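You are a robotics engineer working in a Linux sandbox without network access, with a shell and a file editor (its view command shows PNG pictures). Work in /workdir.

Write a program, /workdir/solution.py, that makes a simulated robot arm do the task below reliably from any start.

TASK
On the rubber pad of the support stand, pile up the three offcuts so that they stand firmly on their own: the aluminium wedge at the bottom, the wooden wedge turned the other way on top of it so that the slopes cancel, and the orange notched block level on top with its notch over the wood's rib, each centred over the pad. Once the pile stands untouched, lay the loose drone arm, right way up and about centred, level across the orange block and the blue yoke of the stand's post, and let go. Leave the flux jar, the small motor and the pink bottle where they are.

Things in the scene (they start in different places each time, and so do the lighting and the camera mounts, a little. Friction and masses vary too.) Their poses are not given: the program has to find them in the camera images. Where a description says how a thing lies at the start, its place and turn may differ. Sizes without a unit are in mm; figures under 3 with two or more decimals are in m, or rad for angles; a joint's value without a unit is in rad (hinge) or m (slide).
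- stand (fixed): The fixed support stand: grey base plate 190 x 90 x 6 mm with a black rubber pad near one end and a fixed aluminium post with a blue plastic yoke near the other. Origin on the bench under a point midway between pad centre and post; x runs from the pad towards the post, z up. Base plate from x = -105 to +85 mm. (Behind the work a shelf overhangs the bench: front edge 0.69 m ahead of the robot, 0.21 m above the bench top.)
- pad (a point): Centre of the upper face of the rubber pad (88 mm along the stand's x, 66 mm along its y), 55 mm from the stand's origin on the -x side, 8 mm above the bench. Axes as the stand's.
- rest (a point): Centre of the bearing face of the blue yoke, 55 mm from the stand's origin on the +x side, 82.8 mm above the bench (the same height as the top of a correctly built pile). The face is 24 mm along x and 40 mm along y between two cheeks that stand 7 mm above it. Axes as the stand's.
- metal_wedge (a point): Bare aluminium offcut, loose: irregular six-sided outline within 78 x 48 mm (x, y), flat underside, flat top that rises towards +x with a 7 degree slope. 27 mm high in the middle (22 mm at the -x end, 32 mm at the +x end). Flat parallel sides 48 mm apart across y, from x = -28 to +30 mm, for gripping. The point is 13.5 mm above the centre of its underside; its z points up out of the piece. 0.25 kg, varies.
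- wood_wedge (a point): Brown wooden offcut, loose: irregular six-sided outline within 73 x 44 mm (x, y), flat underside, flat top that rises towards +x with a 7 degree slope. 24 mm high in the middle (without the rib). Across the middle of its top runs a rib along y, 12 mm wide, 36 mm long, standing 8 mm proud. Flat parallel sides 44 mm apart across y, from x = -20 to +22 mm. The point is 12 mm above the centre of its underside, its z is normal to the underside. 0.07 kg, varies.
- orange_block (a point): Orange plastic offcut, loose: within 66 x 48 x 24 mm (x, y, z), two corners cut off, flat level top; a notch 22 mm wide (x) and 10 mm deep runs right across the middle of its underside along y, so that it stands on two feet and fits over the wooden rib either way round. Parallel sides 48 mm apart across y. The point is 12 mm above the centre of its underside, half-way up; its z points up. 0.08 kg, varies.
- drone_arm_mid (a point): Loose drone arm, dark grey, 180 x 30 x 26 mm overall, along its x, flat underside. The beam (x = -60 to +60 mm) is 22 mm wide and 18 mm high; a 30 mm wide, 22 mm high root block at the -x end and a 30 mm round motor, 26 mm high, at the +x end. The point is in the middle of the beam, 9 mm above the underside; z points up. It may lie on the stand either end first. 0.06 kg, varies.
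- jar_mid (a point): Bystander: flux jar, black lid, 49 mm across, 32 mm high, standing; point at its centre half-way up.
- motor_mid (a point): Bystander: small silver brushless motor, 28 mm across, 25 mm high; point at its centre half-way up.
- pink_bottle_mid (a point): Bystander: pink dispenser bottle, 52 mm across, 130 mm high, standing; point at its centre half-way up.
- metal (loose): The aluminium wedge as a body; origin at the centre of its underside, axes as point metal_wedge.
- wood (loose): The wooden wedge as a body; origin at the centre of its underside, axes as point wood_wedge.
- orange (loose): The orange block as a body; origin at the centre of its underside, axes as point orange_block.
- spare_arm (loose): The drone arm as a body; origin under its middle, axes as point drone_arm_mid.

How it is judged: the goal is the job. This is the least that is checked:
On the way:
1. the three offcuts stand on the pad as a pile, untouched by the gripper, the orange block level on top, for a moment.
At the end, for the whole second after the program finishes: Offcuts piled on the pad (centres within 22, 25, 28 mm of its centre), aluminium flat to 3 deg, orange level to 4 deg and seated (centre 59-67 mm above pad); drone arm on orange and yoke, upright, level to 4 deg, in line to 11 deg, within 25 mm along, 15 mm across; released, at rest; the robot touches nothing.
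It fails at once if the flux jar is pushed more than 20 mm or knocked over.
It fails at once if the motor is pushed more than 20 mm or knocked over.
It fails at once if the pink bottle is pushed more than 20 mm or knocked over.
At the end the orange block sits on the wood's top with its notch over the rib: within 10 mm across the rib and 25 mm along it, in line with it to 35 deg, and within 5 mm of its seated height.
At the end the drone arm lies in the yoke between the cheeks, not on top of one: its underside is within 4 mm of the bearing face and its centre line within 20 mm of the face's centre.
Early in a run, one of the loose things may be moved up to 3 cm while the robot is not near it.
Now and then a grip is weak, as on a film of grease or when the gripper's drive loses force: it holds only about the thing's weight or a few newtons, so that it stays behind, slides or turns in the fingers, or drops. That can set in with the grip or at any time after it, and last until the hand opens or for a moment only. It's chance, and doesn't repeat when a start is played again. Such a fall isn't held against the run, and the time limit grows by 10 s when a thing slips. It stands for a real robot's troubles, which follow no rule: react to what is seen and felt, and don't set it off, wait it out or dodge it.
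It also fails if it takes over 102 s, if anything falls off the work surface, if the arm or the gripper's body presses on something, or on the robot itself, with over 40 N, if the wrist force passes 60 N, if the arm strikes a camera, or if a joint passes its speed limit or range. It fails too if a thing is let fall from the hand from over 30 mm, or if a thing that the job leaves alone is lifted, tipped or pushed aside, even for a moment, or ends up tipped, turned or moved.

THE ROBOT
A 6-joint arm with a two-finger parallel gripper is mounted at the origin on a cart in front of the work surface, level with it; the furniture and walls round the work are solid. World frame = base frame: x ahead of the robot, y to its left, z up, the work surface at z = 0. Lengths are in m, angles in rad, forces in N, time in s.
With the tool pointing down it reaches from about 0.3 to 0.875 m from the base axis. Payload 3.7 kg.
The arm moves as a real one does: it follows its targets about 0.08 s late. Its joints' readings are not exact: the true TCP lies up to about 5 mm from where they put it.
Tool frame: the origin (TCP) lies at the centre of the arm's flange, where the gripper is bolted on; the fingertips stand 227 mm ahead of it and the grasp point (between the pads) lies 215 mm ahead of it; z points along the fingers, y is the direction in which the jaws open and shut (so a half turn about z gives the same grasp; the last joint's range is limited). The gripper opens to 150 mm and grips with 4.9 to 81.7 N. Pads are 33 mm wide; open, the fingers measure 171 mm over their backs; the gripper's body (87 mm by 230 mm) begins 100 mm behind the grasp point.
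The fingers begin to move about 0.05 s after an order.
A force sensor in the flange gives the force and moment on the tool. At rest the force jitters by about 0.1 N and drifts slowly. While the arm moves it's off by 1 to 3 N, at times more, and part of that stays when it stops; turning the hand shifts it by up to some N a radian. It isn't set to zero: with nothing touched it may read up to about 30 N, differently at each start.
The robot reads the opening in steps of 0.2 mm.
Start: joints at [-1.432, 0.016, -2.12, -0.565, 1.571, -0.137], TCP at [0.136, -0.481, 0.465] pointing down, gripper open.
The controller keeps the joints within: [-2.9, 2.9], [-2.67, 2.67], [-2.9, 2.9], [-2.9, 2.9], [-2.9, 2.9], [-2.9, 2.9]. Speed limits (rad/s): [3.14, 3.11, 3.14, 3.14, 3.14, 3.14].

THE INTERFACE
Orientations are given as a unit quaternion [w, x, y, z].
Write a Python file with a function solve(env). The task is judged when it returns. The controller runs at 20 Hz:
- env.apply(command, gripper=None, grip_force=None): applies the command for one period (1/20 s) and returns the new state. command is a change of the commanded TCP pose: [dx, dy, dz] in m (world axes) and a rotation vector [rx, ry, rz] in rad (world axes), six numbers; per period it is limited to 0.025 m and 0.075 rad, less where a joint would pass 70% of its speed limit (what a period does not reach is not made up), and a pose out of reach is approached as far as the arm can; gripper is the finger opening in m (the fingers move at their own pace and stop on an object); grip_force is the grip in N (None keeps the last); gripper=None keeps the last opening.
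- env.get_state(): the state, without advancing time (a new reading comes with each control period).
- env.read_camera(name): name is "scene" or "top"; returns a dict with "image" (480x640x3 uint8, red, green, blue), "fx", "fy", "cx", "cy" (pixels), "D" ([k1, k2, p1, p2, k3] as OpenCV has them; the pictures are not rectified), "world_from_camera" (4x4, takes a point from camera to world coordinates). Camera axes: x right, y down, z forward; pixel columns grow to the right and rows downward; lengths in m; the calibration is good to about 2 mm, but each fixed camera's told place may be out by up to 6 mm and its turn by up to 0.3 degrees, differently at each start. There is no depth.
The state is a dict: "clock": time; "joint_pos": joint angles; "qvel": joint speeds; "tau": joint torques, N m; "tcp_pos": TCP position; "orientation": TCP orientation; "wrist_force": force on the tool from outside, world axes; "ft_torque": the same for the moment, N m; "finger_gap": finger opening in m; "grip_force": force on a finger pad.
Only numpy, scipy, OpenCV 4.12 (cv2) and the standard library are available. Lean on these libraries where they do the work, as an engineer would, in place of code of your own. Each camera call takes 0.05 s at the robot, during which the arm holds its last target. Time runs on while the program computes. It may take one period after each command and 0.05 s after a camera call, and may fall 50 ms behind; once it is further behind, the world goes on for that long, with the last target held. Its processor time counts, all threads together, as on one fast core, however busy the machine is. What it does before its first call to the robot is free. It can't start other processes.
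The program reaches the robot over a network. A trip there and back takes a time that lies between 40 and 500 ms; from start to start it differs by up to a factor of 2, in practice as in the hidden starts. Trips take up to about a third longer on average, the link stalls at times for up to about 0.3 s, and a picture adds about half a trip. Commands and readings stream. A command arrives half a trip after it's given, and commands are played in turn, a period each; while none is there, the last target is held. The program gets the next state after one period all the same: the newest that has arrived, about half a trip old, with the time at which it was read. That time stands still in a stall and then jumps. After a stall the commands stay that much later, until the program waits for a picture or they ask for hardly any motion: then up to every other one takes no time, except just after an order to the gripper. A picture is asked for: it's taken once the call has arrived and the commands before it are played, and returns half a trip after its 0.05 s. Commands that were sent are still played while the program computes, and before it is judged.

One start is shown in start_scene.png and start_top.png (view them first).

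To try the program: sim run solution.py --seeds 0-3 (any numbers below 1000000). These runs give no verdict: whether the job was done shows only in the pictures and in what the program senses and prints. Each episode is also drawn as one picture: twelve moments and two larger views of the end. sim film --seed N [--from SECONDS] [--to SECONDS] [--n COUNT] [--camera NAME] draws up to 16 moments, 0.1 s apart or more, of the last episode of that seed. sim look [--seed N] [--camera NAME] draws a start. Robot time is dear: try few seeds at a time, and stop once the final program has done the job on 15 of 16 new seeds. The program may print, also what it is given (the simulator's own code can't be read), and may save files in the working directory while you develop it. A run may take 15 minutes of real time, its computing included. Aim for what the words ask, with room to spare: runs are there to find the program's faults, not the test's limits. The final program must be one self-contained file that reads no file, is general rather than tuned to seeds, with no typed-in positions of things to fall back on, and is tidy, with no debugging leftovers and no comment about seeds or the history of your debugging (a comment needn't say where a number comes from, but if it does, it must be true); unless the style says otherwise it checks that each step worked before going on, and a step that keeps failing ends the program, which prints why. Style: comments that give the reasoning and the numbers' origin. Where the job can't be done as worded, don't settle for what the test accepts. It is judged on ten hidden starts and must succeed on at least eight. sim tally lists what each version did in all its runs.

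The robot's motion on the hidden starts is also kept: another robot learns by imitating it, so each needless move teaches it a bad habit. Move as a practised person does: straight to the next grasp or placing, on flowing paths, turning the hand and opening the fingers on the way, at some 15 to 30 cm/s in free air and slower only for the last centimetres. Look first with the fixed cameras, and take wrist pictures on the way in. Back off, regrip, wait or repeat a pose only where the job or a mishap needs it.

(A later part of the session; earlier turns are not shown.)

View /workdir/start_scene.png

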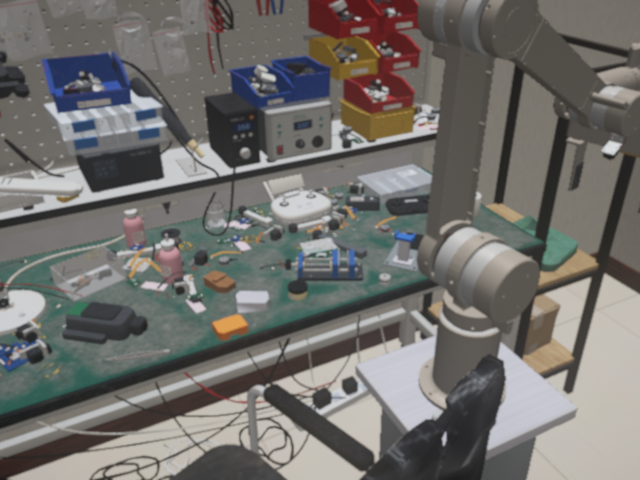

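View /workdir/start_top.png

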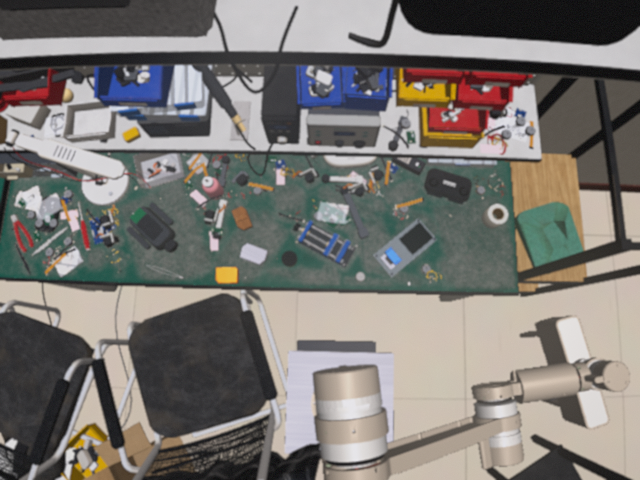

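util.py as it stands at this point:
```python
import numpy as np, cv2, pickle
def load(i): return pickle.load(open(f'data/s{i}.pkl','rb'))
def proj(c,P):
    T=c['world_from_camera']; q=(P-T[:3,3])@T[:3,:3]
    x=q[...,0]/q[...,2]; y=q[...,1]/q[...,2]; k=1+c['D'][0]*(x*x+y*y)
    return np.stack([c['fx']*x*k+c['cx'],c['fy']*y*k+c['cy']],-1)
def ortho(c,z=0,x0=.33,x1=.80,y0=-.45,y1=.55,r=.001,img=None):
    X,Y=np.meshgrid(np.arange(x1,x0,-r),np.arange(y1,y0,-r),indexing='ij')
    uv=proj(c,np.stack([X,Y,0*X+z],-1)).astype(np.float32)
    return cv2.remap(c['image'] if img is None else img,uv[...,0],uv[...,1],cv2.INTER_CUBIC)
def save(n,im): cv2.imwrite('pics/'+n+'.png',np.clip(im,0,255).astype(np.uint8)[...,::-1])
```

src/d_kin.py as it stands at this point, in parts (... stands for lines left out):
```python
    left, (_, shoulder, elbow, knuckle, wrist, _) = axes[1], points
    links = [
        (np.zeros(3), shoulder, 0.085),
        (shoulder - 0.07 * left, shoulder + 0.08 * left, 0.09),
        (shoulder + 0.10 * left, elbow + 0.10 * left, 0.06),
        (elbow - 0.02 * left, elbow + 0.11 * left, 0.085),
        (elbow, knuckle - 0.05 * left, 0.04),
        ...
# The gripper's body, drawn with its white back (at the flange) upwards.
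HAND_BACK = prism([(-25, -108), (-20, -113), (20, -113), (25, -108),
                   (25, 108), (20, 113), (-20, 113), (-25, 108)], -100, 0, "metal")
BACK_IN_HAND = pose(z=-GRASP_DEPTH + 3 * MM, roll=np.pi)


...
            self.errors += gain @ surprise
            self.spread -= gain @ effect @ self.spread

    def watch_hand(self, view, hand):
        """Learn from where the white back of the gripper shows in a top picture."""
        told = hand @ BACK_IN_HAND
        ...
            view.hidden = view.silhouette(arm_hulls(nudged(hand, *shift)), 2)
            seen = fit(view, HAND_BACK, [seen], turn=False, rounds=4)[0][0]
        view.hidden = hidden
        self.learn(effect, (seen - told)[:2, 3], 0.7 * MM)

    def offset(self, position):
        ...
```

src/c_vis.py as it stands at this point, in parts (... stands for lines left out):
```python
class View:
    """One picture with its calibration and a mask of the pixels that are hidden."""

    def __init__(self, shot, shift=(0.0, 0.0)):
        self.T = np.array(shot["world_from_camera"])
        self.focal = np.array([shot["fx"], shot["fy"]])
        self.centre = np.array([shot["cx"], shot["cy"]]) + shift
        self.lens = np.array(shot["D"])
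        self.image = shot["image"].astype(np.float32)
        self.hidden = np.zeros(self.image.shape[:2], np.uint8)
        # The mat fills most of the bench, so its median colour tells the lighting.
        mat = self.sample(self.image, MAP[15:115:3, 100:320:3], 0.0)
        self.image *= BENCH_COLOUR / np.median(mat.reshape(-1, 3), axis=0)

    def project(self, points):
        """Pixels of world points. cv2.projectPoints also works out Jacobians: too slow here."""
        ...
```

```bash
cd /workdir; export OMP_NUM_THREADS=1 OPENBLAS_NUM_THREADS=1; python3 - <<'E'
s=open('src/d_kin.py').read()
s=s.replace("(shoulder - 0.07 * left, shoulder + 0.08 * left, 0.09)","(shoulder - 0.05 * left, shoulder + 0.05 * left, 0.09)").replace("(shoulder + 0.10 * left, elbow + 0.10 * left, 0.06)","(shoulder + 0.07 * left, elbow + 0.07 * left, 0.06)").replace("-GRASP_DEPTH + 3 * MM","-GRASP_DEPTH")
s=s.replace("watch_hand(self, view, hand)","watch_hand(self, view, hand, noise=0.8 * MM)").replace("[:2, 3], 0.7 * MM)","[:2, 3], noise)")
open('src/d_kin.py','w').write(s)
s=open('src/c_vis.py').read()
s=s.replace("shot, shift=(0.0, 0.0)):","shot, first=None):").replace('shot["cy"]]) + shift','shot["cy"]]) if first is None else first.centre')
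s=s.replace('''        # The mat fills most of the bench, so its median colour tells the lighting.
        mat = self.sample(self.image, MAP[15:115:3, 100:320:3], 0.0)
        self.image *= BENCH_COLOUR / np.median(mat.reshape(-1, 3), axis=0)
''','''        if first is None:   # the mat fills most of the bench: its colour tells the lighting
            gains = BENCH_COLOUR / (self.sample(self.image, MAP[15:115:3, 100:320:3], 0.0) + 0.1)
        else:               # later the arm is in the way, so match the camera's first picture
            gains = first.image[::8, ::8] / (self.image[::8, ::8] + 0.1)
        self.image *= np.median(gains.reshape(-1, 3), axis=0)
''')
s+='''

def has_moved(before, now, points):
    """Whether two pictures differ where a thing stood; None if too little of it shows."""
    hidden = before.hidden | now.hidden
    if now.share_seen(points, hidden) < 0.4:
        return None
    window = now.window(points, 3)
    where = (now.silhouette([points], 2)[window] > 0) & (hidden[window] == 0)
    difference = norm(now.image[window] - before.image[window], axis=-1)
    return bool((difference[where] > 25).mean() > 0.04)   # the noise is some 3 grey levels


def fixture_points(view, taken):
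    """Points on top of the bench's vice: its blue jaws and what is not mat close to them."""
    height = 0.05   # of the jaws, by triangulation
    flat = view.sample(np.dstack([view.image, 1 - view.silhouette(taken, 3)]), MAP, height)
    free = (flat[..., 3] > 0.5) & (MAP[..., 0] < SHELF_X - 0.03)
    blue = ((likeness(flat, "blue") > 0.5) & free).astype(np.uint8)
    blue = cv2.morphologyEx(blue, cv2.MORPH_OPEN, np.ones((2, 2)))
    close = cv2.distanceTransform(1 - blue, cv2.DIST_L2, 5) * CELL < 0.04
    solid = (close & free & (likeness(flat, "mat") < 0.3)).astype(np.uint8)
    solid = cv2.morphologyEx(solid, cv2.MORPH_OPEN, np.ones((3, 3)))
    xy = MAP[::3, ::3][solid[::3, ::3] > 0]
    return np.c_[xy, np.full(len(xy), height)]
'''
open('src/c_vis.py','w').write(s)
E
cat > src/e_plan.py <<'E'


# ---------------------------------------------------------------------------
# Planning: room for the hand, grasps and paths
# ---------------------------------------------------------------------------

# Furniture the hand must stay out of. The shelf is taken 3 mm nearer and 40 mm lower than
# stated, for the arm's error and the board's thickness; the lamp's head was triangulated.
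FURNITURE = np.array([[(SHELF_X - 0.003, -2, 0.17), (2, 2, 2)],
                      [(0.575, 0.58, 0.28), (2, 2, 0.40)]])
LEAST_ROOM = 4 * MM    # above the error that is left after the hand-eye correction
AMPLE_ROOM = 20 * MM
TIP_HEIGHT = 6 * MM    # of the fingertips over a piece's underside: the arm may be 5 mm low
HOVER = 0.05           # back from a grasp: the tips then clear everything that lies flat

SPEED, TURN_SPEED, ACCELERATION = 0.28, 1.3, 0.8   # m/s, rad/s (limit 1.5), m/s2
JOINT_SPEED = 1.9      # rad/s; the controller cuts steps short at 2.2


def box_distance(points, box):
    """Signed distance from points to a box whose edges run along the axes."""
    beyond = abs(points - box.mean(0)) - (box[1] - box[0]) / 2
    x, y, z = beyond[..., 0], beyond[..., 1], beyond[..., 2]
    outside = np.sqrt(np.maximum(x, 0) ** 2 + np.maximum(y, 0) ** 2 + np.maximum(z, 0) ** 2)
    return outside + np.minimum(np.maximum(np.maximum(x, y), z), 0)


def surface_points(shape):
    """Points some 10 mm apart along the edges of the upward faces, and their middles."""
    points = []
    for corners, normal, _ in shape:
        if normal[2] > 0.5:
            points.append(corners.mean(0)[None])
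            points += [np.linspace(a, b, int(norm(b - a) / 0.012) + 1, endpoint=False)
                       for a, b in zip(corners, np.roll(corners, 1, 0))]
    return np.vstack(points)


SURFACE = {name: surface_points(shape) for name, shape in SHAPE.items()}
# The bottle counts as 52 mm wide right up to its tip.
SURFACE["bottle"] = np.array([(x, y, z) for x, y in circle(26) + [(0, 0)]
                              for z in range(30, 131, 20)]) * MM


def room(hands, boxes, obstacles):
    """Clearance (poses, boxes + 1) of each box and of the wrist; -1 out of the arm's range."""
    R, p = hands[:, :3, :3], hands[:, None, :3, 3]
    local = (obstacles - p) @ R
    columns = []
    for box in boxes:
        c = box_corners(box)
        edges = np.linspace(c[[0, 2, 4, 6, 0, 4]], c[[1, 3, 5, 7, 2, 6]], 7).reshape(-1, 3)
        edges = edges @ R.transpose(0, 2, 1) + p
        columns.append(np.min([box_distance(local, box).min(1)]
                              + [box_distance(edges, item).min(1) for item in FURNITURE], 0))
    q, axes, pivots = arm_posture(hands)
    knuckle, wrist = pivots[:, 3], pivots[:, 4]
    balls = np.stack([knuckle, knuckle - 0.09 * axes[:, 3], (knuckle + wrist) / 2], 1)
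    nearest = norm(balls[:, :, None] - obstacles[::3], axis=-1).min((1, 2))
    columns.append(np.minimum(nearest, knuckle[:, 2]) - 0.06)
    result = np.stack(columns, 1)
    result[(abs(q) > JOINT_RANGE).any(1) | (q[:, 2] < -ELBOW_FOLD) | (q[:, 2] > -0.3)] = -1
    return result


def tightness(clearance):
    """Cost of having little room: none when ample, infinite when too little."""
    return np.where(clearance < LEAST_ROOM, np.inf, 3 * ramp(clearance, AMPLE_ROOM, 0) ** 2)


def hand_coordinates(hands):
    """(x, y, z, yaw, lean x, lean y); the yaw is counted on as the last joint has it."""
    q = arm_posture(hands)[0]
    lean = np.cross([0, 0, -1.0], hands[:, :3, 2])
    lean /= np.sinc(np.arcsin(norm(lean, axis=1, keepdims=True)) / np.pi)
    x_axis = Rotation.from_rotvec(-lean).apply(hands[:, :3, 0])
    about = q[:, 0] - q[:, 5]
    yaw = about + wrap(np.arctan2(x_axis[:, 1], x_axis[:, 0]) - about)
    return np.c_[hands[:, :3, 3], yaw, lean[:, :2]]


def hand_poses(c):
    hands = np.tile(np.eye(4), (len(c), 1, 1))
    lean = Rotation.from_rotvec(np.c_[c[:, 4:], np.zeros(len(c))])
    down = Rotation.from_euler("ZX", np.c_[c[:, 3], np.full(len(c), np.pi)])
    hands[:, :3, :3] = (lean * down).as_matrix()
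    hands[:, :3, 3] = c[:, :3]
    return hands


@dataclass
class Grasp:
    hand: np.ndarray   # pose of the hand in the piece's frame
    width: float
    cost: float

    @property
    def opening(self):
        return self.width + 18 * MM


# Pairs of parallel faces: (turn of the hand, width in mm, cost). The sides come first; the
# ends, which on the wedges are a little askew, serve when the 230 mm body has no room.
FACES = {
    "metal": [(0, 48, 0.0), (95.8 * DEG, 76, 0.7)],
    "wood": [(0, 44, 0.0), (94.2 * DEG, 71, 0.7)],
    "orange": [(0, 48, 0.0), (90 * DEG, 66, 0.3)],
    "arm": [(0, 22, 0.0)],
}


def grasps_of(name):
    """All grasps of an upright piece. Leaning about the jaws' axis keeps the pads flat."""
    grasps = []
    for (turn, width, cost), flip, lean, along in itertools.product(
            FACES[name], (0, np.pi), np.array([0, 12, -12, 22, -22, 30, -30, 38, -38]) * DEG,
            (0, 0.02, -0.02) if name == "arm" else (0,)):
        # The pad's lowest corner is 12 mm beyond the grasp point and 16.5 mm to one side.
        z = TIP_HEIGHT + (12 * np.cos(lean) + 16.5 * abs(np.sin(lean))) * MM
        grasps.append(Grasp(pose(along, 0, z, turn + flip, lean, np.pi), width * MM,
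                            cost + 1.5 * abs(lean) + 3 * lean ** 2 + 20 * abs(along)))
    return grasps


GRASPS = {name: grasps_of(name) for name in PIECES}


def held_box(name, grasp):
    corners = transform(inv(grasp.hand), corners_of(SHAPE[name]))
    return np.array([[corners.min(0), corners.max(0)]])


def spline(points, count):
    knots = np.r_[0, 0, 0, np.linspace(0, 1, len(points) - 2), 1, 1, 1]
    return BSpline(knots, np.array(points), 3)(np.linspace(0, 1, count))


def find_path(start, goal, boxes, obstacles, leave, arrive, margin=0.025):
    """The shortest of a family of smooth arches that keeps a margin from everything.

    The hand draws back along its own axis by `leave` and comes in along it by `arrive`,
    and does all its turning in between.
    """
    a, b = hand_coordinates(np.array([start, goal]))
    a1 = a - np.r_[leave * start[:3, 2], 0, 0, 0]
    b1 = b - np.r_[arrive * goal[:3, 2], 0, 0, 0]
    across = norm((b1 - a1)[:2])
    # On a long way the hand keeps above the small clutter, which is not mapped.
    floor = min(0.10, 0.03 + 0.5 * across)
    arches = []
    for height, bulge, first in itertools.product(
            (floor, 0.13, 0.16, 0.19, 0.22), (0, -0.03, 0.04, -0.07, 0.08, -0.12), (0.12, 0.0)):
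        shares = [(first, 0.05), (0.33, 0.33), (0.67, 0.67), (1 - first, 0.95)]
        middle = np.array([a1 + (b1 - a1) * np.repeat(share, 3) for share in shares])
        middle[:, 0] += bulge * np.array([0.5, 1, 1, 0.5] if first else [0, 1, 1, 0])
        middle[:, 2] = np.maximum(middle[:, 2], height)
        points = [a, (a + a1) / 2, a1, *middle, b1, (b + b1) / 2, b]
        length = norm(np.diff(points, axis=0)[:, :3], axis=1).sum()
        arches.append((length + abs(bulge), points))
    best = (np.inf, None)
    for rank, (_, points) in enumerate(sorted(arches, key=lambda arch: arch[0])):
        path = spline(points, 41)
        clear = room(hand_poses(path), boxes, obstacles)
        # Near either end there can be no more room than the end itself has.
        wanted = np.minimum(*(clear[end] + 0.2 * norm(path[:, :3] - path[end, :3], axis=1)[:, None]
                              for end in (0, -1)))
        if (clear < np.minimum(wanted - 3 * MM, LEAST_ROOM)).any():
            continue
        lack = (np.minimum(wanted, margin) - clear).max()
        if lack < best[0]:
            best = (lack, points)
        if best[0] < (3 + 0.3 * rank) * MM:   # a long detour is not worth a little more room
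            break
    DBG("path rank", rank, "lack %.3f" % best[0])
    if best[1] is None:
        raise Failure("no clear path for the hand")
    return spline(best[1], 300)


def timed(path, end_speed):
    """Hand poses, one a period: fast in the open, slowing over the last centimetres."""
    steps = np.diff(path, axis=0)
    joints = np.diff(arm_posture(hand_poses(path))[0], axis=0)
    # Turning is counted as the distance that would be covered in the same time.
    lengths = np.max([norm(steps[:, :3], axis=1), norm(steps[:, 3:], axis=1) * SPEED / TURN_SPEED,
                      abs(joints).max(1) * SPEED / JOINT_SPEED], 0) + 1e-9
    done = np.cumsum(lengths) - lengths / 2
    left = lengths.sum() - done
    speed = np.min([np.sqrt(2 * ACCELERATION * np.minimum(done, left)), end_speed + 4 * left], 0)
    times = np.r_[0, np.cumsum(lengths / np.minimum(speed, SPEED))]
    ticks = np.arange(-PERIOD, times[-1] + 3 * PERIOD, PERIOD)
    samples = np.stack([np.interp(ticks, times, column) for column in path.T], 1)
    return hand_poses(gaussian_filter1d(samples, 1.2, axis=0, mode="nearest", radius=2))
E
cat > src/f_rob.py <<'E'


# ---------------------------------------------------------------------------
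# Moving and feeling
# ---------------------------------------------------------------------------

GRIP = 25.0            # N, ten times the heaviest piece's weight
TOUCH = 4.0            # N; above the force sensor's error in slow motion
BUMP = 15.0            # N; above its error in fast motion, plus a piece's weight
CREEP = 0.012          # m/s; a touch is acted on some 0.3 s late


class Robot:
    """The arm and gripper, in terms of hand poses in the robot's own frame."""

    def __init__(self, env):
        self.env = env
        self.state = env.get_state()
        self.target = self.hand

    @property
    def hand(self):
        T = pose(*self.state["tcp_pos"])
        T[:3, :3] = Rotation.from_quat(self.state["orientation"], scalar_first=True).as_matrix()
        return T @ pose(z=GRASP_DEPTH)

    @property
    def gap(self):
        return self.state["finger_gap"]

    @property
    def force(self):
        return np.array(self.state["wrist_force"])

    def step(self, target=None, gripper=None):
        """One control period towards a nearby pose, or holding still."""
        target = self.target if target is None else target
        turn = Rotation.from_matrix(target[:3, :3] @ self.target[:3, :3].T).as_rotvec()
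        command = np.r_[flange_of(target) - flange_of(self.target), turn]
        self.state = self.env.apply(command, gripper=gripper, grip_force=GRIP)
        self.target = target
        LOG.append((self.state, target))  # DBG

    def wait(self, done, seconds):
        for _ in range(int(seconds / PERIOD)):
            if done():
                return True
            self.step()
        return done()

    def settle(self):
        """Wait until the readings show the arm at its target; failing that, take their word."""
        if not self.wait(lambda: abs(self.hand - self.target).max() < 2 * MM
                         and norm((self.hand - self.target)[:3, 3]) < 0.7 * MM, 1.2):
            DBG("resync", (self.hand - self.target)[:3, 3])
            self.target = self.hand

    def follow(self, poses, opening=None, width=None):
        """Run through poses. Returns "dropped" or "bumped" if it had to stop short, else None.

        The fingers go to `opening` once clear of the start; `width` is that of a held piece.
        """
        start = self.target[:3, 3]
        forces = [self.force]
        for i, target in enumerate(poses):
            order = None
            if opening and (norm(target[:3, 3] - start) > 0.06 or i > len(poses) / 2):
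                order, opening = opening, None
            self.step(target, order)
            forces.append(self.force)
            if norm(forces[-1] - forces[max(-len(forces), -10)]) > BUMP:
                self.glide(nudged(self.hand, dz=5 * MM), 0.2)
                return "bumped"
            if width and self.gap < width - 8 * MM:
                for ahead in poses[i + 1:i + 3]:   # ease off along the path
                    self.glide(ahead, 0.12)
                return "dropped"
        return None

    def glide(self, goal, speed):
        """A short straight move."""
        a, b = hand_coordinates(np.array([self.target, goal]))
        seconds = max(norm((b - a)[:3]) / speed, norm((b - a)[3:]) / TURN_SPEED)
        for target in hand_poses(np.linspace(a, b, int(seconds / PERIOD) + 2)[1:]):
            self.step(target)

    def close(self):
        """Shut the fingers and wait until they have come to rest on something or each other."""
        gaps = [self.gap]
        self.step(gripper=0.0)

        def stopped():
            gaps.append(self.gap)
            pressing = self.state["grip_force"] > 0.7 * GRIP and abs(gaps[-1] - gaps[-2]) < 0.3 * MM
            return pressing or self.gap < 3 * MM

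        self.wait(stopped, 1.5)

    def open(self, opening):
        self.step(gripper=opening)
        self.wait(lambda: self.gap > opening - 8 * MM, 2.0)

    def touch_down(self, depth):
        """Creep down until something bears the load; the hand's height there, or None."""
        lowest = self.target[2, 3] - depth
        free, clock, stale = [], None, 0
        for _ in range(int((depth / CREEP + 1.0) / PERIOD)):
            free.append(self.force[2])
            if self.force[2] - np.median(free) > TOUCH:
                height = self.hand[2, 3]
                self.step(nudged(self.target, dz=height - self.target[2, 3]))
                return height
            stale = stale + 1 if self.state["clock"] == clock else 0
            clock = self.state["clock"]
            blind = stale >= 2   # the link has stalled: do not press on unfelt
            down = 0 if blind else min(CREEP * PERIOD, self.target[2, 3] - lowest)
            self.step(nudged(self.target, dz=-down))
        return None
E
cat > src/g_job.py <<'E'


# ---------------------------------------------------------------------------
# What is known of the bench
# ---------------------------------------------------------------------------

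PAD = np.array([-55, 0, 8]) * MM    # in the stand's frame
REST_HEIGHT = 82.8 * MM
FOUND = 0.45     # search score; a thing in plain view gets 0.8 or more, a half covered one 0.6
SURE = 15        # lead in misfit that settles which way a wedge rises; in plain view it is over 50


class Bench:
    """Poses of all things in the top camera's frame, kept up to date from pictures."""

    def __init__(self, env, robot):
        self.env, self.robot = env, robot
        self.poses = {}
        self.seen_in = {}       # the pictures in which each thing's pose was measured
        self.doubtful = set()   # wedges whose direction could not be made out
        self.built = 0          # how many pieces are in their final place
        self.first = self.views = {name: View(env.read_camera(name)) for name in ("top", "scene")}
        self.hand_eye = HandEye(self.top)
        # At the start the hand shows faintly against the floor, far from the work.
        self.hand_eye.watch_hand(self.top, robot.hand, noise=2 * MM)
        for name in ("stand", "orange", "bottle", "wood", "metal", "arm", "jar", "motor"):
            self.find(name)
        self.scene.centre += picture_shift(self.scene, self.poses)
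        self.mask()
        for name in ("metal", "wood"):
            self.find_slope(name)
        self.fixture = fixture_points(self.top, [self.corners(name) for name in self.poses])

    @property
    def top(self):
        return self.views["top"]

    @property
    def scene(self):
        return self.views["scene"]

    @property
    def pad(self):
        return transform(self.poses["stand"], PAD)

    def corners(self, name):
        return transform(self.poses[name], corners_of(SHAPE[name]))

    def hidden_by(self, camera, hand, gap):
        """Mask of what the robot, and in the slanting view the bottle, would hide."""
        hulls = robot_hulls(self.hand_eye.to_camera(hand), gap)
        if camera == "scene":
            hulls.append(self.corners("bottle"))
        return self.views[camera].silhouette(hulls, 2)

    def mask(self):
        for camera, view in self.views.items():
            view.hidden = self.hidden_by(camera, self.robot.hand, self.robot.gap)

    def look(self):
        """New pictures, the top one last, when the arm has come to rest."""
        self.views = {name: View(self.env.read_camera(name), self.first[name])
                      for name in ("scene", "top")}
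        self.robot.step()
        self.robot.settle()
        self.hand_eye.watch_hand(self.top, self.robot.hand)
        self.mask()
        SHOTS.append((self.robot.state, self.views))  # DBG

    def find(self, name, near=None):
        """Find a thing that stands on the bench."""
        taken = [self.corners(other) for other in self.poses if other != name]
        score, T = search(self.top, name, near, taken=taken)
        if name in ("jar", "motor"):
            # These two are low and may be buried in clutter; they only matter to the fingers.
            if score < 0.75:
                return
        elif score < FOUND:
            raise Failure(f"cannot find the {name}")
        else:
            T = fit(self.top, SHAPE[name], [T], turn=name != "bottle")[0][0]
        self.poses[name], self.seen_in[name] = T, self.views
        DBG("found", name, "%.2f" % score, T[:3, 3].round(4), round(yaw_of(T) / DEG, 1))

    def find_slope(self, name):
        """Settle which way a wedge rises. From above both ways look much alike."""
        T = self.poses[name]
        above = fit(self.top, SHAPE[name], [T, nudged(T, turn=np.pi)], rounds=2)
        aslant = fit(self.scene, SHAPE[name], [T for T, _ in above], turn=False)
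        misfits = [a[1] + b[1] for a, b in zip(above, aslant)]
        self.poses[name] = above[np.argmin(misfits)][0]
        self.doubtful.discard(name)
        if np.ptp(misfits) < SURE:
            self.doubtful.add(name)
        DBG("slope", name, np.round(misfits), round(yaw_of(self.poses[name]) / DEG))

    def moved(self, name):
        """Whether a thing has moved since it was measured; None if neither camera can tell."""
        votes = [has_moved(self.seen_in[name][camera], view, self.corners(name))
                 for camera, view in self.views.items()]
        votes = [vote for vote in votes if vote is not None]
        return all(votes) if votes else None

    def seats(self, name, below):
        """The poses in which a piece may be laid on the one below it."""
        if name == "wood":
            # On the sloping face, turned about; its middle leans 1.5 mm downhill of its origin.
            face = below @ pose(z=27 * MM, pitch=-SLOPE)
            x, y, _ = transform(inv(below), self.pad)
            return [face @ pose(x + 1.5 * MM, y, yaw=np.pi)]
        if name == "orange":
            # Across the rib the rib decides; along it, the pad's centre does.
            face = below @ pose(z=24 * MM, pitch=-SLOPE)
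            seat = face @ pose(y=transform(inv(face), self.pad)[1])
        else:
            seat = self.poses["stand"] @ pose(z=REST_HEIGHT)
        return [seat, seat @ pose(yaw=np.pi)]

    def obstacles(self, without=None, poses=None):
        """Points on everything that must not be touched, in the robot's frame."""
        clouds = [transform(self.hand_eye.to_robot(T), SURFACE[name])
                  for name, T in (poses or self.poses).items() if name != without]
        if len(self.fixture):
            clouds.append(self.fixture - np.r_[self.hand_eye.offset(self.fixture.mean(0)), 0])
        return np.vstack(clouds)

    def check_laid(self, name, empty):
        """Measure a piece where it was just let go; True if it lies there as meant."""
        meant = self.poses[name]
        score, T = search(self.top, name, meant[:3, 3], 0.03, meant[2, 3])
        if score < FOUND * self.top.share_seen(self.corners(name)):
            DBG("laid", name, "missing", score)
            return False
        turn = wrap(yaw_of(T) - yaw_of(meant), PATTERN[name][0])
        guesses = [meant, nudged(meant, *(T - meant)[:2, 3], 0, turn)]
        T, misfit = min(fit(self.top, SHAPE[name], guesses, empty=empty, rounds=4),
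                        key=lambda result: result[1])
        self.poses[name], self.seen_in[name] = T, self.views
        off = inv(meant) @ T
        DBG("laid", name, "%.2f" % score, round(misfit), (off[:2, 3] / MM).round(1), round(yaw_of(off) / DEG, 1))
        return norm(off[:2, 3]) < 8 * MM and abs(yaw_of(off)) < 8 * DEG


# ---------------------------------------------------------------------------
# The job
# ---------------------------------------------------------------------------

class Mishap(Exception):
    """A step went wrong in a way that a new look and another try may put right."""


# The pile is best in line with the pad, but may be turned to give the hand room.
PILE_TURNS = np.array([0, 15, -15, 30, -30, 45, -45]) * DEG


class Job:
    def __init__(self, env):
        self.robot = Robot(env)
        self.bench = Bench(env, self.robot)
        self.unchecked = None   # (piece just laid, top picture from before it was there)

    def hands_at(self, T, grasps):
        return self.bench.hand_eye.to_robot(T) @ np.array([grasp.hand for grasp in grasps])

    def grasp_costs(self, T, grasps, obstacles):
        """(cost of the lack of room, hand coordinates) for each grasp of a piece at T."""
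        hands = self.hands_at(T, grasps)
        near = np.argsort(norm(obstacles[:, :2] - T[:2, 3], axis=1) - 2 * obstacles[:, 2])[:300]
        openings = np.array([grasp.opening for grasp in grasps])
        costs = np.zeros(len(grasps))
        for opening in set(openings):
            same = openings == opening
            costs[same] = tightness(room(hands[same], hand_boxes(opening), obstacles[near]).min(1))
        return costs, hand_coordinates(hands)

    def transfers(self, name, goals, now=None):
        """For each goal, the cheapest (cost, grasp, goal) that has room at both ends."""
        obstacles = self.bench.obstacles(without=name)
        grasps = GRASPS[name]
        pick, here = self.grasp_costs(self.bench.poses[name], grasps, obstacles)
        pick += [grasp.cost for grasp in grasps]
        if now is not None:
            pick += 0.2 * norm((here - now)[:, 3:], axis=1)
        keep = np.argsort(pick)[:12]
        grasps, pick, here = [grasps[i] for i in keep], pick[keep], here[keep]
        options = []
        for goal in goals:
            place, there = self.grasp_costs(goal, grasps, obstacles)
            costs = pick + place + 0.2 * abs(there - here)[:, 3]
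            options.append((costs.min(), grasps[costs.argmin()], goal))
        return options

    def choose(self, name):
        """Grasp and goal for the next piece."""
        bench = self.bench
        now = hand_coordinates(self.robot.target[None])[0]
        if name == "metal":
            # The way the first piece is laid binds the other two, so look ahead to them.
            turns = np.tile(PILE_TURNS, 2)
            yaws = yaw_of(bench.poses["stand"]) + turns + np.repeat([0, np.pi], len(PILE_TURNS))
            metals = [pose(*bench.pad, yaw) for yaw in yaws]
            woods = [bench.seats("wood", T)[0] for T in metals]
            oranges = [bench.seats("orange", T)[0] for T in woods]
            wood = np.array([cost for cost, _, _ in self.transfers("wood", woods)])
            orange = np.array([cost for cost, _, _ in self.transfers("orange", oranges)])
            orange = np.minimum(orange, np.roll(orange, len(PILE_TURNS)))   # fits either way
            extra = 2.5 * abs(turns) + np.minimum(wood, 10) + np.minimum(orange, 10)
            options = [(cost + more, grasp, goal) for (cost, grasp, goal), more
                       in zip(self.transfers(name, metals, now), extra)]
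        else:
            below = bench.poses[PIECES[bench.built - 1]]
            options = self.transfers(name, bench.seats(name, below), now)
        cost, grasp, goal = min(options, key=lambda option: option[0])
        DBG("choose", name, "cost %.2f w %.0f lean %.0f pile %.0f" % (cost, grasp.width / MM, np.arccos(-grasp.hand[2, 2]) / DEG, wrap(yaw_of(goal) - yaw_of(bench.poses["stand"])) / DEG))
        if not np.isfinite(cost):
            raise Failure(f"no room for the hand to take the {name}")
        return grasp, goal

    def travel(self, goal, arrive, opening, margin=0.025, end_speed=SPEED):
        """Move the empty hand, first drawing it back if it is down among things."""
        robot = self.robot
        obstacles = self.bench.obstacles()
        fingers = room(robot.target[None], hand_boxes(robot.gap), obstacles)[0, 3:5].min()
        leave = HOVER if fingers < 0.015 else 0.0
        path = find_path(robot.target, goal, hand_boxes(opening), obstacles, leave, arrive, margin)
        if robot.follow(timed(path, end_speed), opening=opening):
            raise Mishap("the hand ran into something")

    def lookout(self, hover, opening, from_above, from_any=()):
        """The pose nearest to `hover` at which the arm leaves the named things in view."""
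        bench = self.bench
        shifts = sorted(itertools.product((0, -0.05, -0.1), np.arange(-8, 9) * 0.04, (0, 0.05, 0.1)),
                        key=lambda shift: norm(shift))
        obstacles = bench.obstacles()
        for shift in shifts:
            hand = nudged(hover, *shift)
            if any(shift) and hand[2, 3] < 0.09:
                continue
            top = bench.hidden_by("top", hand, opening)
            if any(bench.top.share_seen(bench.corners(n), top) < 0.95 for n in from_above):
                continue
            scene = bench.hidden_by("scene", hand, opening)
            if any(max(bench.top.share_seen(bench.corners(n), top | bench.seen_in[n]["top"].hidden),
                       bench.scene.share_seen(bench.corners(n),
                                              scene | bench.seen_in[n]["scene"].hidden)) < 0.5
                   for n in from_any):
                continue
            if not any(shift) or room(hand[None], hand_boxes(opening), obstacles).min() > 0.02:
                DBG("lookout", np.round(shift, 2))
                return hand
        raise Failure("no place for the arm from which the cameras see the work")

    def pick(self, name, grasp):
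        robot = self.robot
        hand = self.hands_at(self.bench.poses[name], [grasp])[0]
        self.travel(hand, 0.8 * HOVER, grasp.opening, end_speed=0.02)
        robot.close()
        DBG("picked", name, robot.state["clock"], robot.gap, robot.state["grip_force"])
        if abs(robot.gap - grasp.width) > 3 * MM:
            raise Mishap(f"the fingers did not close squarely on the {name}")

    def place(self, name, grasp, goal):
        robot, bench = self.robot, self.bench
        hand = self.hands_at(goal, [grasp])[0]
        above = 12 * MM if name in ("orange", "arm") else 7 * MM
        boxes = np.vstack([hand_boxes(grasp.width), held_box(name, grasp)])
        path = find_path(robot.target, nudged(hand, dz=above), boxes,
                         bench.obstacles(without=name), HOVER, 0.03)
        trouble = robot.follow(timed(path, 0.03), width=grasp.width)
        if trouble:
            raise Mishap(f"the {name} {trouble} on the way")
        height = robot.touch_down(above + 8 * MM)
        DBG("touch", name, robot.state["clock"], height and round((height - hand[2, 3]) / MM, 1), robot.gap, robot.state["grip_force"])
        robot.open(grasp.opening)
        bench.poses[name] = goal
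        self.unchecked = (name, bench.top)
        bench.built += 1
        if name == "metal":
            view = View(robot.env.read_camera("top"), bench.first["top"])
            bench.hand_eye.watch_hand(view, robot.hand)

    def run(self):
        robot, bench = self.robot, self.bench
        while bench.built < len(PIECES):
            name = PIECES[bench.built]
            grasp, goal = self.choose(name)
            hover = self.hands_at(bench.poses[name], [grasp])[0] @ pose(z=-HOVER)
            laid = [self.unchecked[0]] if self.unchecked else []
            self.travel(self.lookout(hover, grasp.opening, laid, [name]), 0.02, grasp.opening)
            bench.look()
            if self.unchecked:
                bench.check_laid(*self.unchecked)
            DBG("moved", robot.state["clock"], {n: bench.moved(n) for n in bench.poses if n != "stand"})
            grasp, goal = self.choose(name)
            self.pick(name, grasp)
            self.place(name, grasp, goal)
        self.travel(self.lookout(robot.target @ pose(z=-HOVER), robot.gap, ["arm"]), 0, robot.gap)
        bench.look()
        bench.check_laid(*self.unchecked)


def solve(env):
    cv2.setNumThreads(1)   # the time of all threads counts
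    try:
        Job(env).run()
    except (Failure, Mishap) as reason:
        print(f"Stopped: {reason}.")
E
cat > build.py <<'E'
import glob,re
s=''.join(open(f).read() for f in sorted(glob.glob('src/*.py')))
open('solution.py','w').write(''.join(l for l in s.splitlines(True) if 'DBG' not in l))
open('dev.py','w').write(s+'''
LOG=[];SHOTS=[]
def DBG(*a): print('%5.1f'%(LOG[-1][0]['clock'] if LOG else 0),*a)
_solve=solve
def solve(env):
    import pickle
    class Tap:
        pics=[]
        def __getattr__(s,k): return getattr(env,k)
        def read_camera(s,n):
            c=env.read_camera(n); s.pics.append((n,len(LOG),c)); return c
    t=Tap()
    try: _solve(t)
    finally:
        f='data/r%.6f.pkl'%t.pics[0][2]['world_from_camera'][0,3]; print('FILE',f)
        pickle.dump((LOG,t.pics),open(f,'wb'))
''')
E
cat > run.sh <<'E'
python3 build.py; sim run ${2:-dev.py} --seeds $1 > log
python3 - <<'P'
import re,os
t=open('log').read()
for m in re.finditer(r'^seed (\d+):(?:(?!^seed \d+:).)*?FILE (\S+)',t,re.S|re.M):
    if os.path.exists(m[2]): os.rename(m[2],'data/run%s.pkl'%m[1])
P
cat log >> alllog; cat log
E
cat > t4.py <<'E'
import dev,time,sys
from dev import *
from util import load
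cv2.setNumThreads(1)
class Env:
    def __init__(s,i): s.d=load(i)
    def get_state(s): return s.d['state']
    def read_camera(s,n): return s.d[n][0]
for s in range(30):
    out=[];dev.DBG=lambda *a: out.append(' '.join(map(str,a))) if a[0] in('choose','path rank','lookout') or (a[0]=='found' and float(a[2])<.62) else 0
    t0=time.process_time();j=Job(Env(s));b=j.bench;r=j.robot;t1=time.process_time()
    try:
      for n in PIECES:
        g,goal=j.choose(n);h=j.hands_at(b.poses[n],[g])[0]
        lo=j.lookout(h@pose(z=-HOVER),g.opening,[PIECES[b.built-1]] if b.built else [],[n])
        find_path(r.target,lo,hand_boxes(g.opening),b.obstacles(),HOVER*(b.built>0),.02)
        find_path(lo,h,hand_boxes(g.opening),b.obstacles(),0,.04)
        e=j.hands_at(goal,[g])[0]
        p=find_path(h,nudged(e,dz=.01),np.vstack([hand_boxes(g.width),held_box(n,g)]),b.obstacles(n),HOVER,.03)
        out.append('T%.1f z%.2f\n    '%(len(timed(p,.03))/20,p[:,2].max()))
        r.target=e;b.poses[n]=goal;b.built+=1
    except Failure as e: out.append('FAIL '+str(e))
    print(s,'%.1f %.1f\n    '%(t1-t0,time.process_time()-t1),' | '.join(out).replace('path rank','p').replace('choose','').rstrip())
E
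python3 build.py; python3 t4.py
```

```text
0 1.6 0.9
      metal cost 3.10 w 48 lean 12 pile 0 | lookout [0. 0. 0.] | p 0 lack -0.006 | p 3 lack 0.004 | p 13 lack 0.000 | T2.9 z0.16
     |  wood cost 1.39 w 44 lean 0 pile 180 | lookout [0. 0. 0.] | p 2 lack 0.003 | p 3 lack 0.004 | p 2 lack 0.002 | T2.5 z0.13
     |  orange cost 1.58 w 48 lean 22 pile -0 | lookout [0. 0. 0.] | p 5 lack 0.004 | p 3 lack 0.004 | p 20 lack 0.008 | T3.2 z0.13
     |  arm cost 1.03 w 22 lean 12 pile 180 | lookout [0. 0. 0.] | p 35 lack 0.013 | p 0 lack 0.002 | p 28 lack 0.011 | T2.1 z0.19
1 1.4 0.5
      metal cost 2.91 w 48 lean 0 pile -180 | lookout [0.   0.08 0.05] | p 0 lack -0.039 | p 6 lack 0.005 | p 0 lack 0.000 | T2.8 z0.10
     |  wood cost 1.51 w 44 lean 0 pile 0 | lookout [0. 0. 0.] | p 2 lack 0.003 | p 3 lack 0.004 | p 0 lack 0.000 | T3.3 z0.10
     |  orange cost 1.40 w 48 lean 0 pile -180 | lookout [0. 0. 0.] | p 12 lack 0.004 | p 6 lack 0.004 | p 11 lack 0.006 | T2.5 z0.11
     |  arm cost 1.15 w 22 lean 12 pile -180 | lookout [0. 0. 0.] | p 0 lack 0.002 | p 0 lack 0.002 | p 0 lack 0.002 | T1.7 z0.14
2 1.5 0.5
      metal cost 3.69 w 76 lean 0 pile 0 | lookout [0. 0. 0.] | p 0 lack 0.001 | p 8 lack 0.005 | p 8 lack 0.005 | T3.2 z0.13
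     |  wood cost 1.17 w 44 lean 0 pile 180 | lookout [0. 0. 0.] | p 59 lack inf | FAIL no clear path for the hand
3 1.4 0.4
     found arm 0.50 [0.6048 0.0057 0.    ] 34.2 |  metal cost 2.42 w 48 lean 0 pile 0 | lookout [0. 0. 0.] | p 0 lack 0.001 | p 6 lack 0.005 | p 11 lack 0.006 | T3.0 z0.10
     |  wood cost 0.93 w 44 lean 0 pile -180 | lookout [0. 0. 0.] | p 2 lack 0.003 | p 3 lack 0.004 | p 0 lack 0.000 | T2.9 z0.10
     |  orange cost 0.75 w 48 lean 0 pile -180 | lookout [0. 0. 0.] | p 4 lack 0.004 | p 2 lack 0.004 | p 0 lack 0.002 | T2.4 z0.11
     |  arm cost 0.93 w 22 lean 12 pile -180 | lookout [0. 0. 0.] | p 0 lack 0.002 | p 0 lack 0.003 | p 0 lack 0.003 | T1.9 z0.14
4 1.4 0.5
      metal cost 4.05 w 48 lean 0 pile 180 | lookout [0.   0.   0.05] | p 0 lack -0.004 | p 6 lack 0.005 | p 6 lack 0.000 | T3.5 z0.16
     |  wood cost 2.40 w 44 lean 0 pile -0 | lookout [0. 0. 0.] | p 4 lack 0.004 | p 3 lack 0.004 | p 5 lack 0.004 | T4.2 z0.10
     |  orange cost 2.22 w 48 lean 30 pile -0 | lookout [0. 0. 0.] | p 4 lack 0.004 | p 9 lack 0.006 | p 20 lack 0.009 | T3.0 z0.13
     |  arm cost 1.15 w 22 lean 12 pile -180 | lookout [0.   0.   0.05] | p 0 lack 0.002 | p 0 lack 0.002 | p 2 lack 0.001 | T1.8 z0.14
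5 1.5 0.4
      metal cost 3.42 w 76 lean 0 pile 0 | lookout [0. 0. 0.] | p 0 lack -0.001 | p 6 lack 0.005 | p 0 lack 0.000 | T3.0 z0.10
     |  wood cost 1.17 w 44 lean 0 pile 180 | lookout [0. 0. 0.] | p 59 lack inf | FAIL no clear path for the hand
6 1.4 0.4
     found wood 0.61 [0.5419 0.4358 0.    ] 52.7 |  metal cost 3.34 w 48 lean 12 pile -180 | lookout [0. 0. 0.] | p 4 lack -0.007 | p 3 lack 0.004 | p 1 lack 0.000 | T3.0 z0.13
     |  wood cost 2.33 w 71 lean 0 pile 0 | lookout [0. 0. 0.] | p 11 lack 0.006 | p 6 lack 0.005 | p 5 lack 0.004 | T3.4 z0.13
     |  orange cost 0.75 w 48 lean 0 pile -180 | lookout [0. 0. 0.] | p 0 lack 0.003 | p 2 lack 0.004 | p 0 lack 0.003 | T2.5 z0.11
     |  arm cost 0.92 w 22 lean 12 pile -180 | lookout [0.   0.04 0.05] | p 0 lack 0.002 | p 0 lack 0.002 | p 2 lack 0.001 | T1.6 z0.14
7 1.4 0.4
      metal cost 3.35 w 48 lean 0 pile -180 | lookout [0. 0. 0.] | p 0 lack -0.003 | p 6 lack 0.005 | p 0 lack 0.002 | T3.2 z0.10
     |  wood cost 1.94 w 44 lean 12 pile -0 | lookout [0. 0. 0.] | p 2 lack 0.003 | p 4 lack 0.004 | p 1 lack 0.000 | T3.4 z0.13
     |  orange cost 0.94 w 48 lean 0 pile -180 | lookout [0.   0.   0.05] | p 3 lack 0.004 | p 2 lack 0.004 | p 0 lack 0.000 | T2.9 z0.11
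     |  arm cost 1.00 w 22 lean 12 pile -180 | lookout [-0.05 -0.04  0.05] | p 0 lack 0.002 | p 0 lack 0.002 | p 0 lack 0.001 | T1.6 z0.14
8 1.4 0.5
      metal cost 3.80 w 76 lean 12 pile -180 | lookout [0. 0. 0.] | p 0 lack 0.001 | p 8 lack 0.005 | p 8 lack 0.005 | T3.0 z0.13
     |  wood cost 1.93 w 44 lean 12 pile -0 | lookout [0. 0. 0.] | p 24 lack 0.006 | p 2 lack 0.003 | p 14 lack 0.007 | T3.5 z0.16
     |  orange cost 1.05 w 48 lean 0 pile -180 | lookout [0. 0. 0.] | p 1 lack 0.003 | p 2 lack 0.004 | p 0 lack 0.001 | T2.6 z0.11
     |  arm cost 1.01 w 22 lean 12 pile -180 | lookout [0.   0.   0.05] | p 0 lack 0.002 | p 0 lack 0.002 | p 2 lack 0.002 | T1.8 z0.14
9 1.3 0.3
      metal cost 3.18 w 48 lean 0 pile -180 | lookout [0. 0. 0.] | p 0 lack -0.003 | p 6 lack 0.005 | p 0 lack 0.000 | T2.7 z0.10
     |  wood cost 2.83 w 71 lean 0 pile 0 | lookout [0. 0. 0.] | p 0 lack 0.000 | p 6 lack 0.005 | p 0 lack 0.002 | T2.5 z0.10
     |  orange cost 1.60 w 66 lean 0 pile -180 | lookout [0. 0. 0.] | p 3 lack 0.004 | p 2 lack 0.004 | p 0 lack 0.000 | T3.2 z0.11
     |  arm cost 1.16 w 22 lean 12 pile -180 | lookout [0. 0. 0.] | p 0 lack 0.001 | p 0 lack 0.002 | p 4 lack 0.003 | T1.9 z0.14
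10 1.4 0.4
      metal cost 2.39 w 48 lean 0 pile 0 | lookout [0. 0. 0.] | p 3 lack 0.002 | p 6 lack 0.005 | p 15 lack 0.007 | T3.0 z0.13
     |  wood cost 0.89 w 44 lean 0 pile -180 | lookout [0. 0. 0.] | p 4 lack 0.004 | p 3 lack 0.004 | p 1 lack 0.000 | T3.5 z0.13
     |  orange cost 0.82 w 48 lean 0 pile -0 | lookout [0. 0. 0.] | p 5 lack 0.004 | p 2 lack 0.004 | p 1 lack 0.000 | T2.9 z0.13
     |  arm cost 1.22 w 22 lean 12 pile 180 | lookout [0. 0. 0.] | p 0 lack 0.002 | p 0 lack 0.002 | p 2 lack 0.002 | T2.0 z0.14
11 1.3 0.5
      metal cost 4.56 w 48 lean 0 pile -180 | lookout [0. 0. 0.] | p 0 lack -0.002 | p 6 lack 0.005 | p 6 lack 0.001 | T3.8 z0.16
     |  wood cost 2.44 w 44 lean 0 pile 0 | lookout [0. 0. 0.] | p 4 lack 0.004 | p 3 lack 0.004 | p 6 lack 0.000 | T4.2 z0.16
     |  orange cost 2.97 w 48 lean 22 pile 180 | lookout [0. 0. 0.] | p 4 lack 0.004 | p 10 lack 0.006 | p 24 lack 0.010 | T3.1 z0.16
     |  arm cost 1.24 w 22 lean 12 pile 180 | lookout [0. 0. 0.] | p 0 lack 0.002 | p 0 lack 0.002 | p 0 lack 0.001 | T1.9 z0.14
12 1.3 0.3
      metal cost 12.35 w 48 lean 0 pile -180 | lookout [0. 0. 0.] | p 0 lack -0.003 | p 6 lack 0.005 | p 4 lack 0.004 | T3.1 z0.10
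     |  wood cost 2.34 w 44 lean 0 pile 0 | lookout [0. 0. 0.] | p 3 lack 0.004 | p 3 lack 0.004 | p 10 lack 0.006 | T4.1 z0.16
     |  orange cost inf w 48 lean 0 pile -0 | FAIL no room for the hand to take the orange
13 1.3 0.5
      metal cost 4.80 w 48 lean 0 pile -180 | lookout [0. 0. 0.] | p 0 lack -0.003 | p 6 lack 0.005 | p 1 lack 0.000 | T3.3 z0.13
     |  wood cost 4.30 w 44 lean 30 pile -0 | lookout [0. 0. 0.] | p 3 lack 0.004 | p 11 lack 0.004 | p 31 lack 0.011 | T3.4 z0.13
     |  orange cost 0.63 w 48 lean 0 pile 180 | lookout [0. 0. 0.] | p 5 lack 0.004 | p 2 lack 0.004 | p 4 lack 0.004 | T4.0 z0.11
     |  arm cost 0.98 w 22 lean 12 pile -180 | lookout [0.   0.04 0.05] | p 0 lack 0.002 | p 0 lack 0.002 | p 0 lack 0.001 | T1.7 z0.14
14 1.4 0.4
      metal cost 3.56 w 48 lean 12 pile 165 | lookout [0. 0. 0.] | p 3 lack 0.002 | p 9 lack 0.006 | p 16 lack 0.008 | T2.6 z0.13
     |  wood cost 1.54 w 44 lean 0 pile -15 | lookout [0. 0. 0.] | p 1 lack 0.003 | p 3 lack 0.004 | p 0 lack 0.000 | T3.0 z0.10
     |  orange cost 1.05 w 48 lean 0 pile 165 | lookout [0. 0. 0.] | p 4 lack 0.004 | p 2 lack 0.004 | p 0 lack 0.000 | T2.6 z0.11
     |  arm cost 0.82 w 22 lean 12 pile -180 | lookout [0.   0.08 0.05] | p 0 lack 0.002 | p 0 lack 0.002 | p 2 lack 0.001 | T1.8 z0.14
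15 1.4 0.4
      metal cost 2.43 w 48 lean 0 pile 180 | lookout [0. 0. 0.] | p 3 lack -0.003 | p 6 lack 0.005 | p 5 lack 0.004 | T3.5 z0.10
     |  wood cost 1.33 w 44 lean 0 pile -0 | lookout [0. 0. 0.] | p 4 lack 0.004 | p 3 lack 0.004 | p 6 lack 0.000 | T3.4 z0.16
     |  orange cost 0.90 w 48 lean 0 pile -0 | lookout [0. 0. 0.] | p 4 lack 0.004 | p 2 lack 0.004 | p 1 lack 0.000 | T3.4 z0.13
     |  arm cost 1.22 w 22 lean 12 pile 180 | lookout [-0.05  0.    0.05] | p 0 lack 0.002 | p 0 lack 0.003 | p 2 lack 0.003 | T1.9 z0.14
16 1.4 0.4
      metal cost 2.59 w 48 lean 0 pile 0 | lookout [0. 0. 0.] | p 3 lack -0.002 | p 6 lack 0.005 | p 0 lack 0.000 | T2.8 z0.10
     |  wood cost 1.19 w 44 lean 0 pile -180 | lookout [0. 0. 0.] | p 2 lack 0.003 | p 3 lack 0.004 | p 0 lack 0.000 | T3.4 z0.10
     |  orange cost 1.71 w 66 lean 0 pile 0 | lookout [0. 0. 0.] | p 3 lack 0.004 | p 2 lack 0.004 | p 0 lack 0.003 | T2.6 z0.11
     |  arm cost 1.08 w 22 lean 12 pile 180 | lookout [0.   0.04 0.05] | p 0 lack 0.000 | p 0 lack 0.002 | p 2 lack 0.001 | T1.6 z0.14
17 1.5 0.5
     found bottle 0.58 [ 0.381  -0.0673  0.    ] 0.0 |  metal cost 3.29 w 76 lean 0 pile 0 | lookout [0. 0. 0.] | p 0 lack -0.001 | p 5 lack 0.004 | p 0 lack 0.003 | T3.2 z0.10
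     |  wood cost 1.21 w 44 lean 0 pile -180 | lookout [0. 0. 0.] | p 59 lack inf | FAIL no clear path for the hand
18 1.3 0.4
      metal cost 3.77 w 48 lean 0 pile 180 | lookout [0. 0. 0.] | p 4 lack -0.003 | p 6 lack 0.005 | p 6 lack 0.004 | T3.9 z0.16
     |  wood cost 2.93 w 71 lean 0 pile -0 | lookout [ 0.   -0.12  0.05] | p 1 lack 0.000 | p 6 lack 0.005 | p 6 lack 0.004 | T3.2 z0.16
     |  orange cost 0.81 w 48 lean 0 pile -0 | lookout [0. 0. 0.] | p 1 lack 0.003 | p 2 lack 0.004 | p 1 lack 0.002 | T3.4 z0.13
     |  arm cost 1.13 w 22 lean 12 pile -180 | lookout [0. 0. 0.] | p 0 lack 0.002 | p 0 lack 0.002 | p 0 lack 0.001 | T1.8 z0.14
19 1.2 0.4
      metal cost 2.93 w 76 lean 0 pile 0 | lookout [0. 0. 0.] | p 3 lack -0.001 | p 5 lack 0.004 | p 7 lack 0.001 | T3.1 z0.16
     |  wood cost 1.21 w 44 lean 0 pile 180 | lookout [0. 0. 0.] | p 59 lack inf | FAIL no clear path for the hand
20 1.2 0.3
     found bottle 0.59 [ 0.3585 -0.0949  0.    ] 0.0 |  metal cost 2.21 w 48 lean 0 pile 0 | lookout [0. 0. 0.] | p 3 lack -0.003 | p 6 lack 0.005 | p 2 lack 0.000 | T2.9 z0.13
     |  wood cost 1.09 w 44 lean 0 pile 180 | lookout [0. 0. 0.] | p 2 lack 0.003 | p 3 lack 0.004 | p 0 lack 0.000 | T3.2 z0.10
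     |  orange cost 0.99 w 48 lean 0 pile 180 | lookout [0. 0. 0.] | p 4 lack 0.004 | p 2 lack 0.004 | p 0 lack 0.000 | T3.0 z0.11
     |  arm cost 0.83 w 22 lean 12 pile 180 | lookout [0.   0.08 0.05] | p 0 lack 0.002 | p 0 lack 0.002 | p 2 lack 0.001 | T1.7 z0.14
21 1.2 0.4
      metal cost 4.77 w 76 lean 0 pile -180 | lookout [0. 0. 0.] | p 0 lack -0.001 | p 6 lack 0.005 | p 3 lack 0.003 | T3.8 z0.10
     |  wood cost 3.44 w 44 lean 30 pile 0 | lookout [0. 0. 0.] | p 59 lack inf | FAIL no clear path for the hand
22 1.2 0.4
      metal cost 2.95 w 48 lean 12 pile -180 | lookout [0. 0. 0.] | p 0 lack 0.000 | p 8 lack 0.005 | p 8 lack 0.005 | T2.9 z0.13
     |  wood cost 1.88 w 44 lean 0 pile 0 | lookout [0. 0. 0.] | p 2 lack 0.003 | p 3 lack 0.004 | p 0 lack 0.002 | T2.8 z0.10
     |  orange cost 1.34 w 48 lean 0 pile -180 | lookout [0. 0. 0.] | p 4 lack 0.004 | p 2 lack 0.004 | p 0 lack 0.000 | T3.2 z0.11
     |  arm cost 0.99 w 22 lean 12 pile -180 | lookout [0.   0.04 0.05] | p 0 lack 0.002 | p 0 lack 0.002 | p 8 lack 0.005 | T1.9 z0.16
23 1.2 0.5
      metal cost 3.47 w 76 lean 12 pile -180 | lookout [0. 0. 0.] | p 0 lack 0.000 | p 7 lack 0.005 | p 6 lack 0.001 | T3.8 z0.16
     |  wood cost 2.53 w 71 lean 0 pile 0 | lookout [0. 0. 0.] | p 6 lack 0.005 | p 5 lack 0.004 | p 6 lack 0.000 | T3.5 z0.16
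     |  orange cost 0.75 w 48 lean 0 pile 0 | lookout [0. 0. 0.] | p 2 lack 0.003 | p 2 lack 0.004 | p 1 lack 0.000 | T3.1 z0.13
     |  arm cost 1.01 w 22 lean 12 pile 180 | lookout [0. 0. 0.] | p 0 lack 0.002 | p 0 lack 0.002 | p 20 lack 0.009 | T2.0 z0.14
24 1.2 0.4
      metal cost 2.58 w 48 lean 0 pile 0 | lookout [0. 0. 0.] | p 0 lack -0.003 | p 6 lack 0.005 | p 0 lack 0.000 | T3.2 z0.10
     |  wood cost 2.05 w 44 lean 12 pile 180 | lookout [0. 0. 0.] | p 11 lack 0.004 | p 8 lack 0.005 | p 16 lack 0.007 | T3.0 z0.13
     |  orange cost 0.70 w 48 lean 0 pile -180 | lookout [0. 0. 0.] | p 1 lack 0.003 | p 2 lack 0.004 | p 0 lack 0.000 | T3.9 z0.11
     |  arm cost 0.87 w 22 lean 12 pile 180 | lookout [-0.05  0.04  0.05] | p 0 lack 0.002 | p 0 lack 0.002 | p 0 lack 0.001 | T1.6 z0.14
25 1.2 0.4
     found arm 0.59 [ 0.594 -0.179  0.   ] -27.8 |  metal cost 3.45 w 76 lean 12 pile -180 | lookout [0. 0. 0.] | p 0 lack 0.000 | p 8 lack 0.005 | p 15 lack 0.006 | T3.3 z0.13
     |  wood cost 1.21 w 44 lean 0 pile 0 | lookout [0. 0. 0.] | p 0 lack 0.002 | p 3 lack 0.004 | p 0 lack 0.000 | T3.2 z0.10
     |  orange cost 0.87 w 48 lean 0 pile -180 | lookout [0. 0. 0.] | p 4 lack 0.004 | p 2 lack 0.004 | p 2 lack 0.001 | T3.0 z0.12
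     |  arm cost 0.93 w 22 lean 12 pile -180 | lookout [0. 0. 0.] | p 0 lack 0.002 | p 0 lack 0.002 | p 0 lack 0.001 | T1.9 z0.14
26 1.2 0.4
      metal cost 3.72 w 48 lean 0 pile 0 | lookout [0. 0. 0.] | p 3 lack -0.003 | p 6 lack 0.005 | p 9 lack 0.000 | T3.5 z0.10
     |  wood cost 1.51 w 44 lean 0 pile -180 | lookout [0. 0. 0.] | p 3 lack 0.004 | p 3 lack 0.004 | p 3 lack 0.000 | T2.9 z0.10
     |  orange cost 2.20 w 48 lean 0 pile -0 | lookout [0. 0. 0.] | p 4 lack 0.004 | p 2 lack 0.004 | p 7 lack 0.005 | T3.1 z0.11
     |  arm cost 0.85 w 22 lean 12 pile -180 | lookout [0.   0.08 0.05] | p 0 lack 0.002 | p 0 lack 0.002 | p 2 lack 0.001 | T1.6 z0.14
27 1.2 0.4
      metal cost 4.69 w 48 lean 0 pile -180 | lookout [0. 0. 0.] | p 0 lack -0.003 | p 6 lack 0.005 | p 0 lack 0.000 | T3.0 z0.10
     |  wood cost 2.98 w 71 lean 12 pile 0 | lookout [0. 0. 0.] | p 0 lack 0.000 | p 6 lack 0.005 | p 5 lack 0.002 | T3.4 z0.13
     |  orange cost 2.03 w 48 lean 22 pile -0 | lookout [0. 0. 0.] | p 3 lack 0.002 | p 8 lack 0.005 | p 17 lack 0.007 | T3.0 z0.13
     |  arm cost 1.07 w 22 lean 12 pile 180 | lookout [0. 0. 0.] | p 0 lack 0.002 | p 0 lack 0.002 | p 0 lack 0.001 | T1.7 z0.14
28 1.2 0.5
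      metal cost 3.25 w 48 lean 0 pile 0 | lookout [0. 0. 0.] | p 1 lack 0.002 | p 6 lack 0.005 | p 6 lack 0.002 | T3.9 z0.16
     |  wood cost 2.65 w 44 lean 22 pile -180 | lookout [0. 0. 0.] | p 2 lack 0.003 | p 7 lack 0.005 | p 9 lack 0.006 | T3.5 z0.13
     |  orange cost 0.71 w 48 lean 0 pile -0 | lookout [0. 0. 0.] | p 9 lack 0.003 | p 2 lack 0.004 | p 5 lack 0.002 | T3.5 z0.11
     |  arm cost 0.97 w 22 lean 12 pile -180 | lookout [-0.1   0.    0.05] | p 0 lack 0.002 | p 0 lack 0.002 | p 0 lack 0.001 | T1.8 z0.14
29 1.2 0.5
      metal cost 7.86 w 76 lean 12 pile 0 | lookout [0. 0. 0.] | p 11 lack 0.005 | p 7 lack 0.005 | p 51 lack 0.018 | T4.2 z0.22
     |  wood cost 1.59 w 44 lean 0 pile -180 | lookout [0. 0. 0.] | p 1 lack 0.003 | p 3 lack 0.004 | p 1 lack 0.003 | T3.0 z0.13
     |  orange cost 3.52 w 66 lean 30 pile 0 | lookout [0. 0. 0.] | p 2 lack 0.004 | p 3 lack 0.004 | p 1 lack 0.000 | T2.8 z0.13
     |  arm cost 1.10 w 22 lean 12 pile 180 | lookout [0. 0. 0.] | p 0 lack 0.002 | p 0 lack 0.002 | p 0 lack 0.001 | T1.8 z0.14
```

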